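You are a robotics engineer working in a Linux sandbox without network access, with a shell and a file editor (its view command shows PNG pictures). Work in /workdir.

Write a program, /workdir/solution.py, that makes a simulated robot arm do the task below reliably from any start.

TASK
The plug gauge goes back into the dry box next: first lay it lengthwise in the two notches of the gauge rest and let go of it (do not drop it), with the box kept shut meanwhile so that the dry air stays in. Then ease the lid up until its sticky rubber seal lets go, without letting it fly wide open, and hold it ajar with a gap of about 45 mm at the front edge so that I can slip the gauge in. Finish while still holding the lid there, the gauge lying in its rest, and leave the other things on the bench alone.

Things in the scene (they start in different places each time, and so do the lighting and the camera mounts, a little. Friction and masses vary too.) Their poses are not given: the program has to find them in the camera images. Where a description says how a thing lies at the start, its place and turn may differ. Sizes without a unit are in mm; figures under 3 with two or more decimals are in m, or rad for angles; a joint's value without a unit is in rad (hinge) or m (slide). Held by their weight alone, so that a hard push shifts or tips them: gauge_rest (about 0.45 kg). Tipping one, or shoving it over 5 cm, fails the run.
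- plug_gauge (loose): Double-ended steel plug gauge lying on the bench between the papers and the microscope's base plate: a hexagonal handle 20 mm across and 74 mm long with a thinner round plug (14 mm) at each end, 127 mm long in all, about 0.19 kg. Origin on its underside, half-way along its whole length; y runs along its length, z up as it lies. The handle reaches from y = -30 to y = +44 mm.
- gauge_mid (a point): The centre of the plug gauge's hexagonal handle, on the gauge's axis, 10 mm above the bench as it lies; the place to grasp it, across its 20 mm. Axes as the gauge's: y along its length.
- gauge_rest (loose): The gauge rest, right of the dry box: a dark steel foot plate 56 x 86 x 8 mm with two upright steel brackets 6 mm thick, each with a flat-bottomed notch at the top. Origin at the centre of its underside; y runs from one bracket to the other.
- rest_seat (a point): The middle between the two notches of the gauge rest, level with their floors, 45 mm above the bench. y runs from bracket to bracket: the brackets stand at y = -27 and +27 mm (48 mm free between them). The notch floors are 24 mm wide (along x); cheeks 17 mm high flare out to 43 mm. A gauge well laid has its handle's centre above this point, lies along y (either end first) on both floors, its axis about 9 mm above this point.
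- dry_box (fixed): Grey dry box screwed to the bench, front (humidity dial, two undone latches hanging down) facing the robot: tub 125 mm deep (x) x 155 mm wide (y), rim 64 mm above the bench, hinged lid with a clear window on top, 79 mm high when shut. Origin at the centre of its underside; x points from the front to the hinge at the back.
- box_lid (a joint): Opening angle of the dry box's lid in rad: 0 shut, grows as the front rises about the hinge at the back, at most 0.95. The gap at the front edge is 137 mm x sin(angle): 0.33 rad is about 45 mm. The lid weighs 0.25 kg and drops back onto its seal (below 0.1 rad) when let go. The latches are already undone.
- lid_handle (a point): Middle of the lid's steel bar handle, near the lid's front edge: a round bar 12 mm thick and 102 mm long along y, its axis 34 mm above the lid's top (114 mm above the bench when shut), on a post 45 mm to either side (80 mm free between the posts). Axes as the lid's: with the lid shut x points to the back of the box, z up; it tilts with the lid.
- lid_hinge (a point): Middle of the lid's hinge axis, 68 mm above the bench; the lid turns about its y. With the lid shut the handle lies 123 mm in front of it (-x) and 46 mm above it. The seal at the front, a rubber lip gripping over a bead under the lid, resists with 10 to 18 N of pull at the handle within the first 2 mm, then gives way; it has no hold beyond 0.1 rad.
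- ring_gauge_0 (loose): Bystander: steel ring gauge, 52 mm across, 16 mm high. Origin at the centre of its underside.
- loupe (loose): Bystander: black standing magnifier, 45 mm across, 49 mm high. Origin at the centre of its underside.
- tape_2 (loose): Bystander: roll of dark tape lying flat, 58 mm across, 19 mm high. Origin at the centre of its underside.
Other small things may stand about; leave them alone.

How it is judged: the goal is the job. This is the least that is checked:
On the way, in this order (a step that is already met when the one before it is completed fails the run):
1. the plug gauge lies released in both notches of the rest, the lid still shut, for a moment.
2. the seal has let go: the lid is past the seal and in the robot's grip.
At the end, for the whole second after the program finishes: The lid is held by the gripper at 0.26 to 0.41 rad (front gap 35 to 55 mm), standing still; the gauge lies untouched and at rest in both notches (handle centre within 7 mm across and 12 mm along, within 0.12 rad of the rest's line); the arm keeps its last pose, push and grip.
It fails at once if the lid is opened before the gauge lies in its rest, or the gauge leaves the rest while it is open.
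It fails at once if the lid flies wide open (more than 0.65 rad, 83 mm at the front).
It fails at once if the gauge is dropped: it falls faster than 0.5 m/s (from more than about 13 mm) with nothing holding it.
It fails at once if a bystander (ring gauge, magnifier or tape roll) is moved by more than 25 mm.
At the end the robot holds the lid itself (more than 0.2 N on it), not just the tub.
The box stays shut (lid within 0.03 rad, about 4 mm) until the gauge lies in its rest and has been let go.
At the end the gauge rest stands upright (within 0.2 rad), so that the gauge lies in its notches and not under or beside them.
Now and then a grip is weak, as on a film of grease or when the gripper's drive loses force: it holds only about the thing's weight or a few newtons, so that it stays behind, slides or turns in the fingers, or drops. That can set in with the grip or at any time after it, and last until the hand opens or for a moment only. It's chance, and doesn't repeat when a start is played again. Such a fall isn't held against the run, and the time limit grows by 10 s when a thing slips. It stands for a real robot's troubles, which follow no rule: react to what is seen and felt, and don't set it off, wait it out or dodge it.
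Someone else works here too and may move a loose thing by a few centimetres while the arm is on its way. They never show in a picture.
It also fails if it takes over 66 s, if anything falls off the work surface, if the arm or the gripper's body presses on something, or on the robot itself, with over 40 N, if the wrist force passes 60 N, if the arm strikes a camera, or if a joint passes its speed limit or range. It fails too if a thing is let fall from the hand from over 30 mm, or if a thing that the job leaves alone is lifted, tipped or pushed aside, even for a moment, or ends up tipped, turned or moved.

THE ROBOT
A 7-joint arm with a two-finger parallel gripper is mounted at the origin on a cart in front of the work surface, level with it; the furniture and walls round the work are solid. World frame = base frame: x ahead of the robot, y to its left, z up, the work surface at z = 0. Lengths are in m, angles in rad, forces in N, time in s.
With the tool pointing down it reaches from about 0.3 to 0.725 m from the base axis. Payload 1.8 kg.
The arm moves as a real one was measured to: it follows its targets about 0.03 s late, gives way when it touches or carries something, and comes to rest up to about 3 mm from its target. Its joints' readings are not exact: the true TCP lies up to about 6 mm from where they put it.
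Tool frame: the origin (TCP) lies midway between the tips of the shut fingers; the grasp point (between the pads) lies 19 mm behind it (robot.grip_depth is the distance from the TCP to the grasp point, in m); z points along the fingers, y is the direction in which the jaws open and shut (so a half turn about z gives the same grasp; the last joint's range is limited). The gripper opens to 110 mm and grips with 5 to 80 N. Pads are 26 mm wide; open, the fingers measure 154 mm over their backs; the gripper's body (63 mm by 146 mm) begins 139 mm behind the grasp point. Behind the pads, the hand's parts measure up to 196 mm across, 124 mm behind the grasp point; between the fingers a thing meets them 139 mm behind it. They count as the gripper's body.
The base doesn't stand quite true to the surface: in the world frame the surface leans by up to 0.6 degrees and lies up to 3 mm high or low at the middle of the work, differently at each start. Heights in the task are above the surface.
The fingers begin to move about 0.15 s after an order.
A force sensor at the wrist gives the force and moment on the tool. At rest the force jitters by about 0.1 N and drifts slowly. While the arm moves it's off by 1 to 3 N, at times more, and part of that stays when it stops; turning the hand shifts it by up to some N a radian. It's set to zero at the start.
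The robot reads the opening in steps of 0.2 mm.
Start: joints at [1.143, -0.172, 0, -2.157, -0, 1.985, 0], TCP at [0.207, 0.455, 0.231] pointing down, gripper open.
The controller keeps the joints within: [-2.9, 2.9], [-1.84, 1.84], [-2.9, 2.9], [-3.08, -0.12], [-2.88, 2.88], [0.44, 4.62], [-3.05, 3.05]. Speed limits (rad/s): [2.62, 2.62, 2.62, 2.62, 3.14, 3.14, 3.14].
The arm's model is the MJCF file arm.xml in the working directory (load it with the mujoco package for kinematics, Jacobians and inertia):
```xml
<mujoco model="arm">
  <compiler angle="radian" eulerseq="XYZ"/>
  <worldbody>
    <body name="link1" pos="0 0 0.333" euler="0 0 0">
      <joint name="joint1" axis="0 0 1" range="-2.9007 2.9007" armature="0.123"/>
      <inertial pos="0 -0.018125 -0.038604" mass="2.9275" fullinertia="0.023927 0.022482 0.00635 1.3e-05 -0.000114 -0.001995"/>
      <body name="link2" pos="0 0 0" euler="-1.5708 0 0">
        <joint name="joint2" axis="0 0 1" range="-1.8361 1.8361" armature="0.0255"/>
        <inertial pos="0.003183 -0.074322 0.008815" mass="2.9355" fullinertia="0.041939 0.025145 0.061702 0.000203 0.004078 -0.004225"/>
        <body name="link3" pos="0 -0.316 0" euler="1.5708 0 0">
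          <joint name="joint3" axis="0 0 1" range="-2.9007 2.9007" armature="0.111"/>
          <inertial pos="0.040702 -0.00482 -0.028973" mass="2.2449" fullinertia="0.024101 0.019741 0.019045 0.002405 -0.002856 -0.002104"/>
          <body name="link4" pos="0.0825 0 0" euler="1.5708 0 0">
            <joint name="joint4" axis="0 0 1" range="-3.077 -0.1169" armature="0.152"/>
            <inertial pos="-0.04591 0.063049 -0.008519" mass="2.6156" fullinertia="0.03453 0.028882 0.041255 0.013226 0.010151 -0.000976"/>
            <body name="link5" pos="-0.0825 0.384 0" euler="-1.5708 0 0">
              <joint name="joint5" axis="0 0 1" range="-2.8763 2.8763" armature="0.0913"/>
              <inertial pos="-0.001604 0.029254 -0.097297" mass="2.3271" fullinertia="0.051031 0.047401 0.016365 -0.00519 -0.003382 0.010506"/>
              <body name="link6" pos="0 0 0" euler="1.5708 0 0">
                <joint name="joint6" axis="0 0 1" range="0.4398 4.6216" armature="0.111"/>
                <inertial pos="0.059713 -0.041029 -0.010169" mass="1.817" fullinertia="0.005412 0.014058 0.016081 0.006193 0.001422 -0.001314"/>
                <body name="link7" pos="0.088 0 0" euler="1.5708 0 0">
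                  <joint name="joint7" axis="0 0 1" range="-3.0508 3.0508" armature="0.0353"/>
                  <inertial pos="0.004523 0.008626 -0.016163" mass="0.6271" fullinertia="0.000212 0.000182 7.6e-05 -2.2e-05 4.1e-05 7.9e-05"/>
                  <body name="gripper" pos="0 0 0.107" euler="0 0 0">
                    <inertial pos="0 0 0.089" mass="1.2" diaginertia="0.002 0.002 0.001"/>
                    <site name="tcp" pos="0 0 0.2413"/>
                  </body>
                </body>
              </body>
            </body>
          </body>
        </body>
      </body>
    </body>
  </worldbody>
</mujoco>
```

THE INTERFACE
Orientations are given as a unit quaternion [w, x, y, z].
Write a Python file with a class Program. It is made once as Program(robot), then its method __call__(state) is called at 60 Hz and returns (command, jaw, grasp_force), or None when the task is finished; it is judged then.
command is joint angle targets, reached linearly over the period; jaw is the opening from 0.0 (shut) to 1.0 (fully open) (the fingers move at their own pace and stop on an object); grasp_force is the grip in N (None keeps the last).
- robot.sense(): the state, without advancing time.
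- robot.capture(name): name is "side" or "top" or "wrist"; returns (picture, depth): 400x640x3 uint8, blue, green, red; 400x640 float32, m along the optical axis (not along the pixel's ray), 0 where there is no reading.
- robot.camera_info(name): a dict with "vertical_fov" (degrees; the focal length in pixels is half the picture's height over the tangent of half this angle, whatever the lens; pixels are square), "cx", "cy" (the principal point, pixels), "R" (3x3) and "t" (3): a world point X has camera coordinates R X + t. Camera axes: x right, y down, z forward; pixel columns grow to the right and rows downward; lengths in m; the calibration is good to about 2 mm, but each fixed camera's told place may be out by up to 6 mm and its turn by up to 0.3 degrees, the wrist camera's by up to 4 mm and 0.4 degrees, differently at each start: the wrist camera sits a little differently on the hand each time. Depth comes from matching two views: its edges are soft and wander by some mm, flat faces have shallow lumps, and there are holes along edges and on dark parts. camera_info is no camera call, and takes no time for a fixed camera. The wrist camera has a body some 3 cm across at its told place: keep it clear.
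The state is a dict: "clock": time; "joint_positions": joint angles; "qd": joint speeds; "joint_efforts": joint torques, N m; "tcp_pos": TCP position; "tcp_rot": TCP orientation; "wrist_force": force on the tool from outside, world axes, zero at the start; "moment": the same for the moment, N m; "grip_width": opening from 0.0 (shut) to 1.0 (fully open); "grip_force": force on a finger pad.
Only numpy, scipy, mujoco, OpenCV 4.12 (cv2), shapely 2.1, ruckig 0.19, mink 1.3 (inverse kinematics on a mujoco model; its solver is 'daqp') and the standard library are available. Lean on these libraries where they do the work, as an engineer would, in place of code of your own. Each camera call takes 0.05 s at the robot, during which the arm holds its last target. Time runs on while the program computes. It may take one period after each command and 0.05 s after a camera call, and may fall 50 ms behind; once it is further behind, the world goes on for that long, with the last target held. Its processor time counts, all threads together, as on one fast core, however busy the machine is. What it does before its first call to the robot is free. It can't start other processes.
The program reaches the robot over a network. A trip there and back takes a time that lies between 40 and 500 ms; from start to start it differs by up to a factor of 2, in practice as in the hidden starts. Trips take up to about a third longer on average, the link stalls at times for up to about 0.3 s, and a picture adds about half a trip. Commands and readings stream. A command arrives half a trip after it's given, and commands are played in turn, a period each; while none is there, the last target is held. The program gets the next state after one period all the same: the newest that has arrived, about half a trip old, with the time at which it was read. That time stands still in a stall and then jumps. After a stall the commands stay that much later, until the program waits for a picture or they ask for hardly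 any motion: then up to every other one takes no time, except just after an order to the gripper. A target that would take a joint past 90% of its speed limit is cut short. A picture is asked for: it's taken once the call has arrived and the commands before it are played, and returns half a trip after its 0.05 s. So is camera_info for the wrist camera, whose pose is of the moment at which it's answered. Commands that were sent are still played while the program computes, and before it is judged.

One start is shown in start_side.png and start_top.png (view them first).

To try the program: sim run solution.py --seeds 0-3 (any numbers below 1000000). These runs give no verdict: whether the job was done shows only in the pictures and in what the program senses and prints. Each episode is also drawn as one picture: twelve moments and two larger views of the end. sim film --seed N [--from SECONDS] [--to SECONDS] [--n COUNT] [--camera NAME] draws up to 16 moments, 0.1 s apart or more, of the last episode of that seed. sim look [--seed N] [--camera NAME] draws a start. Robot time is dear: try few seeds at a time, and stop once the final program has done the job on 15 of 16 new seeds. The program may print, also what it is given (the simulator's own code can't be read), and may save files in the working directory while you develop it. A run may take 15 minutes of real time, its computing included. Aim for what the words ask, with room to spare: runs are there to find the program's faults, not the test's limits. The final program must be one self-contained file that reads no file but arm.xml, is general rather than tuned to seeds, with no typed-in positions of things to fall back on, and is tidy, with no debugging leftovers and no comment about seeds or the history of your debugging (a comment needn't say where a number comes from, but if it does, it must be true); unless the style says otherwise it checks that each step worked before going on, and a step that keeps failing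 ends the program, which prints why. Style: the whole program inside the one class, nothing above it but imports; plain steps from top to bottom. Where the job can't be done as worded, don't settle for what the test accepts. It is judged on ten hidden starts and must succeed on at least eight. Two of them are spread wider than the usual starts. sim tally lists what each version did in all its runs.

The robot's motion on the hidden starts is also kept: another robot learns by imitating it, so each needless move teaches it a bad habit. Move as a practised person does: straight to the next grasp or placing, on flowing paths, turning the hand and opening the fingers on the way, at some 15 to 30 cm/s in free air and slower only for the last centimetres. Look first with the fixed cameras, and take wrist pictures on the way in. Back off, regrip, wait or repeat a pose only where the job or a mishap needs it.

View /workdir/start_side.png

View /workdir/start_top.png

```bash
cd /workdir; ls -la; sim --help; sim run --help; sim look --help; sim film --help; nproc; python -V
```

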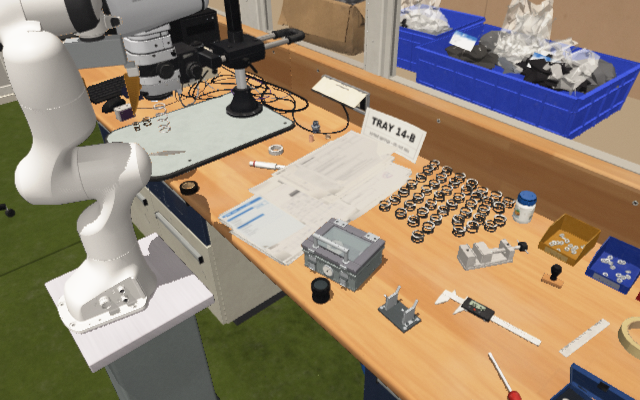

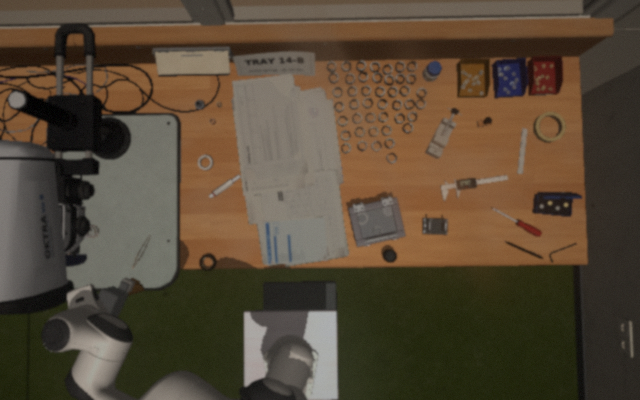

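```text
total 768
drwxr-xr-x  3 agent agent   4096 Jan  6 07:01 .
drwxr-xr-x 23 root  root    4096 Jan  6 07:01 ..
-rw-r--r--  1 agent agent   2519 Jan  1  1970 arm.xml
drwxr-xr-x  2 agent agent   4096 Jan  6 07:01 pics
-rw-r--r--  1 agent agent 403937 Jan  1  1970 start_side.png
-rw-r--r--  1 agent agent 360943 Jan  1  1970 start_top.png
usage: sim [-h] {run,look,film,tally} ...

positional arguments:
  {run,look,film,tally}

options:
  -h, --help            show this help message and exit
usage: sim run [-h] [--seeds SEEDS] [--film] program

positional arguments:
  program

options:
  -h, --help     show this help message and exit
  --seeds SEEDS
  --film
usage: sim look [-h] [--seed SEED] [--camera CAMERA]

options:
  -h, --help       show this help message and exit
  --seed SEED
  --camera CAMERA
usage: sim film [-h] [--seed SEED] [--from START] [--to STOP] [--n N]
                [--camera CAMERA]

options:
  -h, --help       show this help message and exit
  --seed SEED
  --from START
  --to STOP
  --n N
  --camera CAMERA
4
Python 3.13.15
```

```bash
cd /workdir; mkdir -p data; cat > grab.py <<'E'
import numpy as np, pickle, time, os
class Program:
    def __init__(s, robot):
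        d={}
        print([a for a in dir(robot) if not a.startswith('_')], robot.grip_depth)
        st=robot.sense(); print(st)
        for n in ['top','side','wrist']:
            t=robot.sense()['clock']
            d[n]=(robot.capture(n),robot.camera_info(n)); print(n,d[n][1],robot.sense()['clock']-t)
        d['st']=st
        k=len(os.listdir('data'))
        pickle.dump(d,open('data/g%03d_%d.pkl'%(k,os.getpid()),'wb'))
    def __call__(s,st): return None
E
sim run grab.py --seeds 0-5; ls data pics
```

```text
seed 0: ran (1.87 s)
  peaks (forces smoothed over 0.04 s; joint_speed as a share of its limit): {'wrist_N': 0.05, 'joint_speed': 0.0}
  printed:
    ['PlanningError', 'camera_info', 'capture', 'grip_depth', 'sense'] 0.0189
    {'clock': 0.0, 'joint_positions': array([ 1.14297489e+00, -1.72809318e-01,  4.80180696e-05, -2.15927775e+00,
           -2.66596893e-05,  1.98435063e+00,  4.73169555e-05]), 'qd': array([-0.00105136, -0.00022691, -0.00062313,  0.00039007,  0.00067368,
            0.00132445,  0.0001951 ]), 'joint_efforts': array([ -0.11698748, -27.4923986 ,  -0.19868272,  26.06220364,
             0.73762333,   3.00366857,  -0.03013133]), 'tcp_pos': array([0.20693786, 0.45386077, 0.23040734]), 'tcp_rot': array([ 5.86515622e-04,  8.41094002e-01,  5.40887935e-01, -8.81775185e-04]), 'wrist_force': array([0., 0., 0.]), 'moment': array([-0.00203113, -0.00131381, -0.00305514]), 'grip_force': 0.0, 'grip_width': 1.000289592760181}
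    top {'vertical_fov': 44.23373192808475, 'cx': 314.7099156943827, 'cy': 201.28324473404672, 'R': array([[ 0.00268981, -0.99998699, -0.00433467],
           [-0.9986612 , -0.00246227, -0.05166959],
           [ 0.05165824,  0.00446784, -0.99865483]]), 't': array([-0.09264041,  0.54430115,  1.65111252])} 0.1333
    side {'vertical_fov': 45.11878723122596, 'cx': 323.35162512021174, 'cy': 196.2008752268468, 'R': array([[ 0.75051045, -0.66042652, -0.02389285],
           [-0.3879472 , -0.41101887, -0.82496088],
           [ 0.53500563,  0.62841093, -0.56468458]]), 't': array([-0.46895546,  0.23238336,  1.20715826])} 0.1334
    wrist {'vertical_fov': 62.00696301003834, 'cx': 319.63672569897824, 'cy': 196.06425484727924, 'R': array([[ 9.09421888e-01, -4.15874728e-01,  2.01615004e-04],
           [-4.04583836e-01, -8.84618910e-01,  2.31864837e-01],
           [-9.62483737e-02, -2.10944528e-01, -9.72747992e-01]]), 't': array([-0.0135327 ,  0.45475615,  0.57250031])} 0.2666
seed 1: ran (1.68 s)
  peaks (forces smoothed over 0.04 s; joint_speed as a share of its limit): {'wrist_N': 0.04, 'joint_speed': 0.0}
  printed:
    ['PlanningError', 'camera_info', 'capture', 'grip_depth', 'sense'] 0.0189
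    {'clock': 0.0, 'joint_positions': array([ 1.14300534e+00, -1.72775038e-01,  5.78503535e-06, -2.15930113e+00,
           -2.37037913e-05,  1.98442893e+00, -1.26384398e-05]), 'qd': array([-0.00095352,  0.00023547,  0.00110665,  0.00089825,  0.00063538,
            0.00081537,  0.00030068]), 'joint_efforts': array([ -0.24444562, -27.18026059,  -0.33357503,  26.17579474,
             0.77636978,   3.0499057 ,  -0.03110013]), 'tcp_pos': array([0.20694719, 0.45387164, 0.23038604]), 'tcp_rot': array([ 5.76712501e-04,  8.41081132e-01,  5.40907968e-01, -8.75815551e-04]), 'wrist_force': array([0., 0., 0.]), 'moment': array([ 0.00301484, -0.00689782,  0.00204079]), 'grip_force': 0.0, 'grip_width': 1.000289592760181}
    top {'vertical_fov': 44.23373192808475, 'cx': 314.7099156943827, 'cy': 201.28324473404672, 'R': array([[-0.01927566, -0.999802  ,  0.00494022],
           [-0.99954775,  0.01915622, -0.0231805 ],
           [ 0.02308127, -0.00538481, -0.99971909]]), 't': array([-0.09825472,  0.51223018,  1.65788112])} 0.1
    side {'vertical_fov': 45.11878723122596, 'cx': 323.35162512021174, 'cy': 196.2008752268468, 'R': array([[ 0.75731541, -0.65289351, -0.01426337],
           [-0.39994267, -0.44642093, -0.80047124],
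           [ 0.51625501,  0.61191374, -0.59920142]]), 't': array([-0.48016557,  0.21407233,  1.21678261])} 0.10830000000000001
    wrist {'vertical_fov': 62.00696301003834, 'cx': 319.63672569897824, 'cy': 196.06425484727924, 'R': array([[ 9.09422750e-01, -4.15872839e-01,  2.06618362e-04],
           [-4.04582871e-01, -8.84618866e-01,  2.31866692e-01],
           [-9.62442811e-02, -2.10948439e-01, -9.72747549e-01]]), 't': array([-0.01353605,  0.45475702,  0.57250126])} 0.1584
seed 2: ran (1.68 s)
  peaks (forces smoothed over 0.04 s; joint_speed as a share of its limit): {'wrist_N': 0.04, 'joint_speed': 0.0}
  printed:
    ['PlanningError', 'camera_info', 'capture', 'grip_depth', 'sense'] 0.0189
    {'clock': 0.0, 'joint_positions': array([ 1.14304617e+00, -1.72781821e-01,  2.51984235e-05, -2.15928182e+00,
           -4.96573931e-05,  1.98445568e+00,  7.35585555e-06]), 'qd': array([ 3.62382527e-04,  4.81093964e-04,  8.24509497e-04, -6.00503132e-04,
            5.56183605e-04,  3.39330596e-04,  7.10444573e-05]), 'joint_efforts': array([ -0.08493223, -27.54867268,  -0.20890399,  26.04835415,
             0.7520015 ,   3.00055094,  -0.08243062]), 'tcp_pos': array([0.20693456, 0.45389749, 0.23040087]), 'tcp_rot': array([ 5.73847080e-04,  8.41067519e-01,  5.40929185e-01, -8.46240946e-04]), 'wrist_force': array([0., 0., 0.]), 'moment': array([ 0.00075928,  0.0039612 , -0.00215742]), 'grip_force': 0.0, 'grip_width': 1.000289592760181}
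    top {'vertical_fov': 44.23373192808475, 'cx': 314.7099156943827, 'cy': 201.28324473404672, 'R': array([[-0.02942154, -0.99950434, -0.01120027],
           [-0.99820644,  0.0299641 , -0.0518271 ],
           [ 0.05213702,  0.00965535, -0.99859326]]), 't': array([-0.08728525,  0.53205564,  1.67320242])} 0.0917
    side {'vertical_fov': 45.11878723122596, 'cx': 323.35162512021174, 'cy': 196.2008752268468, 'R': array([[ 0.76396076, -0.64495576, -0.0199002 ],
           [-0.3719674 , -0.41498191, -0.83031938],
           [ 0.52726104,  0.64173365, -0.55693241]]), 't': array([-0.47124446,  0.25397236,  1.20859176])} 0.10830000000000001
    wrist {'vertical_fov': 62.00696301003834, 'cx': 319.63672569897824, 'cy': 196.06425484727924, 'R': array([[ 9.09421763e-01, -4.15875002e-01,  2.00790911e-04],
           [-4.04583970e-01, -8.84618958e-01,  2.31864424e-01],
           [-9.62489942e-02, -2.10943790e-01, -9.72748091e-01]]), 't': array([-0.01353162,  0.45475584,  0.57250021])} 0.16670000000000001
seed 3: ran (1.68 s)
  peaks (forces smoothed over 0.04 s; joint_speed as a share of its limit): {'wrist_N': 0.05, 'joint_speed': 0.0}
  printed:
    ['PlanningError', 'camera_info', 'capture', 'grip_depth', 'sense'] 0.0189
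    {'clock': 0.0, 'joint_positions': array([ 1.14301676e+00, -1.72787078e-01, -1.59610615e-05, -2.15928526e+00,
            3.33775140e-05,  1.98441537e+00,  1.70416617e-05]), 'qd': array([-3.17607720e-05,  7.08693405e-04, -1.59939339e-04, -4.37945971e-04,
           -8.89065627e-05, -4.65131406e-04,  2.40828252e-04]), 'joint_efforts': array([ 2.14376306e-01, -2.75199052e+01,  1.09525214e-01,  2.60047350e+01,
            7.65007364e-01,  3.02887449e+00, -2.19832871e-02]), 'tcp_pos': array([0.20693802, 0.45387944, 0.23039835]), 'tcp_rot': array([ 5.49298731e-04,  8.41098089e-01,  5.40881614e-01, -8.84917997e-04]), 'wrist_force': array([0., 0., 0.]), 'moment': array([-0.00200651, -0.00278941, -0.00426549]), 'grip_force': 0.0, 'grip_width': 1.000289592760181}
    top {'vertical_fov': 44.23373192808475, 'cx': 314.7099156943827, 'cy': 201.28324473404672, 'R': array([[-0.01248614, -0.99991   , -0.00490698],
           [-0.99878061,  0.01270615, -0.04770585],
           [ 0.0477639 ,  0.00430534, -0.99884937]]), 't': array([-0.0990252 ,  0.52425761,  1.66739472])} 0.0917
    side {'vertical_fov': 45.11878723122596, 'cx': 323.35162512021174, 'cy': 196.2008752268468, 'R': array([[ 0.77299895, -0.63358604,  0.03227002],
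           [-0.33838928, -0.45480574, -0.82379879],
           [ 0.536624  ,  0.62587577, -0.56596308]]), 't': array([-0.47986894,  0.19962116,  1.21391057])} 0.10830000000000001
    wrist {'vertical_fov': 62.00696301003834, 'cx': 319.63672569897824, 'cy': 196.06425484727924, 'R': array([[ 9.09415648e-01, -4.15888379e-01,  1.90069737e-04],
           [-4.04594705e-01, -8.84614007e-01,  2.31864581e-01],
           [-9.62616463e-02, -2.10938179e-01, -9.72748056e-01]]), 't': array([-0.01352454,  0.45475598,  0.57250012])} 0.16670000000000001
seed 4: ran (1.71 s)
  peaks (forces smoothed over 0.04 s; joint_speed as a share of its limit): {'wrist_N': 0.03, 'joint_speed': 0.0}
  printed:
    ['PlanningError', 'camera_info', 'capture', 'grip_depth', 'sense'] 0.0189
    {'clock': 0.0, 'joint_positions': array([ 1.14301269e+00, -1.72773661e-01,  1.67237428e-05, -2.15925289e+00,
           -1.42528831e-05,  1.98441078e+00, -4.88157046e-05]), 'qd': array([-2.98444999e-04, -2.97599105e-04, -2.82871999e-04,  3.34321412e-04,
            3.74079341e-04, -1.51522177e-06,  2.21179576e-05]), 'joint_efforts': array([ -0.16174802, -27.26187194,  -0.31329378,  26.12761178,
             0.72745338,   3.09855697,  -0.09455852]), 'tcp_pos': array([0.20694258, 0.45388933, 0.23040654]), 'tcp_rot': array([ 5.66092286e-04,  8.41067489e-01,  5.40929209e-01, -8.65575759e-04]), 'wrist_force': array([0., 0., 0.]), 'moment': array([ 0.0079228 , -0.00569049,  0.00850818]), 'grip_force': 0.0, 'grip_width': 1.000289592760181}
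    top {'vertical_fov': 44.23373192808475, 'cx': 314.7099156943827, 'cy': 201.28324473404672, 'R': array([[-0.03291352, -0.99943184,  0.00725909],
           [-0.99833234,  0.03253094, -0.04768947],
           [ 0.04742623, -0.00881661, -0.99883583]]), 't': array([-0.09547941,  0.5520382 ,  1.6442171 ])} 0.0917
    side {'vertical_fov': 45.11878723122596, 'cx': 323.35162512021174, 'cy': 196.2008752268468, 'R': array([[ 0.75970768, -0.65012237,  0.01360668],
           [-0.36798065, -0.44707165, -0.81530189],
           [ 0.53612916,  0.61438412, -0.57887622]]), 't': array([-0.49052317,  0.23114686,  1.21190991])} 0.11660000000000001
    wrist {'vertical_fov': 62.00696301003834, 'cx': 319.63672569897824, 'cy': 196.06425484727924, 'R': array([[ 9.09422433e-01, -4.15873535e-01,  2.04211520e-04],
           [-4.04583043e-01, -8.84618795e-01,  2.31866664e-01],
           [-9.62465597e-02, -2.10947366e-01, -9.72747556e-01]]), 't': array([-0.01353409,  0.45475701,  0.57250111])} 0.18339999999999998
seed 5: ran (1.86 s)
  peaks (forces smoothed over 0.04 s; joint_speed as a share of its limit): {'wrist_N': 0.04, 'joint_speed': 0.0}
  printed:
    ['PlanningError', 'camera_info', 'capture', 'grip_depth', 'sense'] 0.0189
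    {'clock': 0.0, 'joint_positions': array([ 1.14301913e+00, -1.72814521e-01,  8.71492551e-06, -2.15933211e+00,
           -7.11210373e-06,  1.98437541e+00, -5.81128286e-05]), 'qd': array([-4.57287930e-04, -6.88534919e-04,  3.13681624e-04,  8.96069734e-05,
            3.17720573e-04, -1.06725886e-03, -3.58036440e-04]), 'joint_efforts': array([-1.13570937e-01, -2.76192248e+01, -2.34221267e-01,  2.59771726e+01,
            7.15924740e-01,  2.98642802e+00, -1.01491229e-02]), 'tcp_pos': array([0.20692383, 0.45385167, 0.23038645]), 'tcp_rot': array([ 5.82698480e-04,  8.41066111e-01,  5.40931280e-01, -8.98723647e-04]), 'wrist_force': array([0., 0., 0.]), 'moment': array([-0.00066957,  0.00179222,  0.00287295]), 'grip_force': 0.0, 'grip_width': 1.000289592760181}
    top {'vertical_fov': 44.23373192808475, 'cx': 314.7099156943827, 'cy': 201.28324473404672, 'R': array([[-0.01988537, -0.99978093, -0.00653139],
           [-0.99809004,  0.02023306, -0.05836863],
           [ 0.05848799,  0.00535823, -0.99827373]]), 't': array([-0.09646815,  0.53540087,  1.66737   ])} 0.125
    side {'vertical_fov': 45.11878723122596, 'cx': 323.35162512021174, 'cy': 196.2008752268468, 'R': array([[ 0.77725493, -0.62874277, -0.02360739],
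           [-0.37037625, -0.42688549, -0.82497892],
           [ 0.50862187,  0.64996254, -0.56467024]]), 't': array([-0.45999412,  0.23012479,  1.21493862])} 0.1583
    wrist {'vertical_fov': 62.00696301003834, 'cx': 319.63672569897824, 'cy': 196.06425484727924, 'R': array([[ 9.09421965e-01, -4.15874557e-01,  2.02769610e-04],
           [-4.04583990e-01, -8.84619041e-01,  2.31864072e-01],
           [-9.62469945e-02, -2.10944318e-01, -9.72748174e-01]]), 't': array([-0.01353335,  0.4547559 ,  0.57250014])} 0.24170000000000003
6 run
data:
g000_920.pkl
g001_923.pkl
g002_919.pkl
g003_921.pkl
g004_958.pkl
g005_961.pkl

pics:
```

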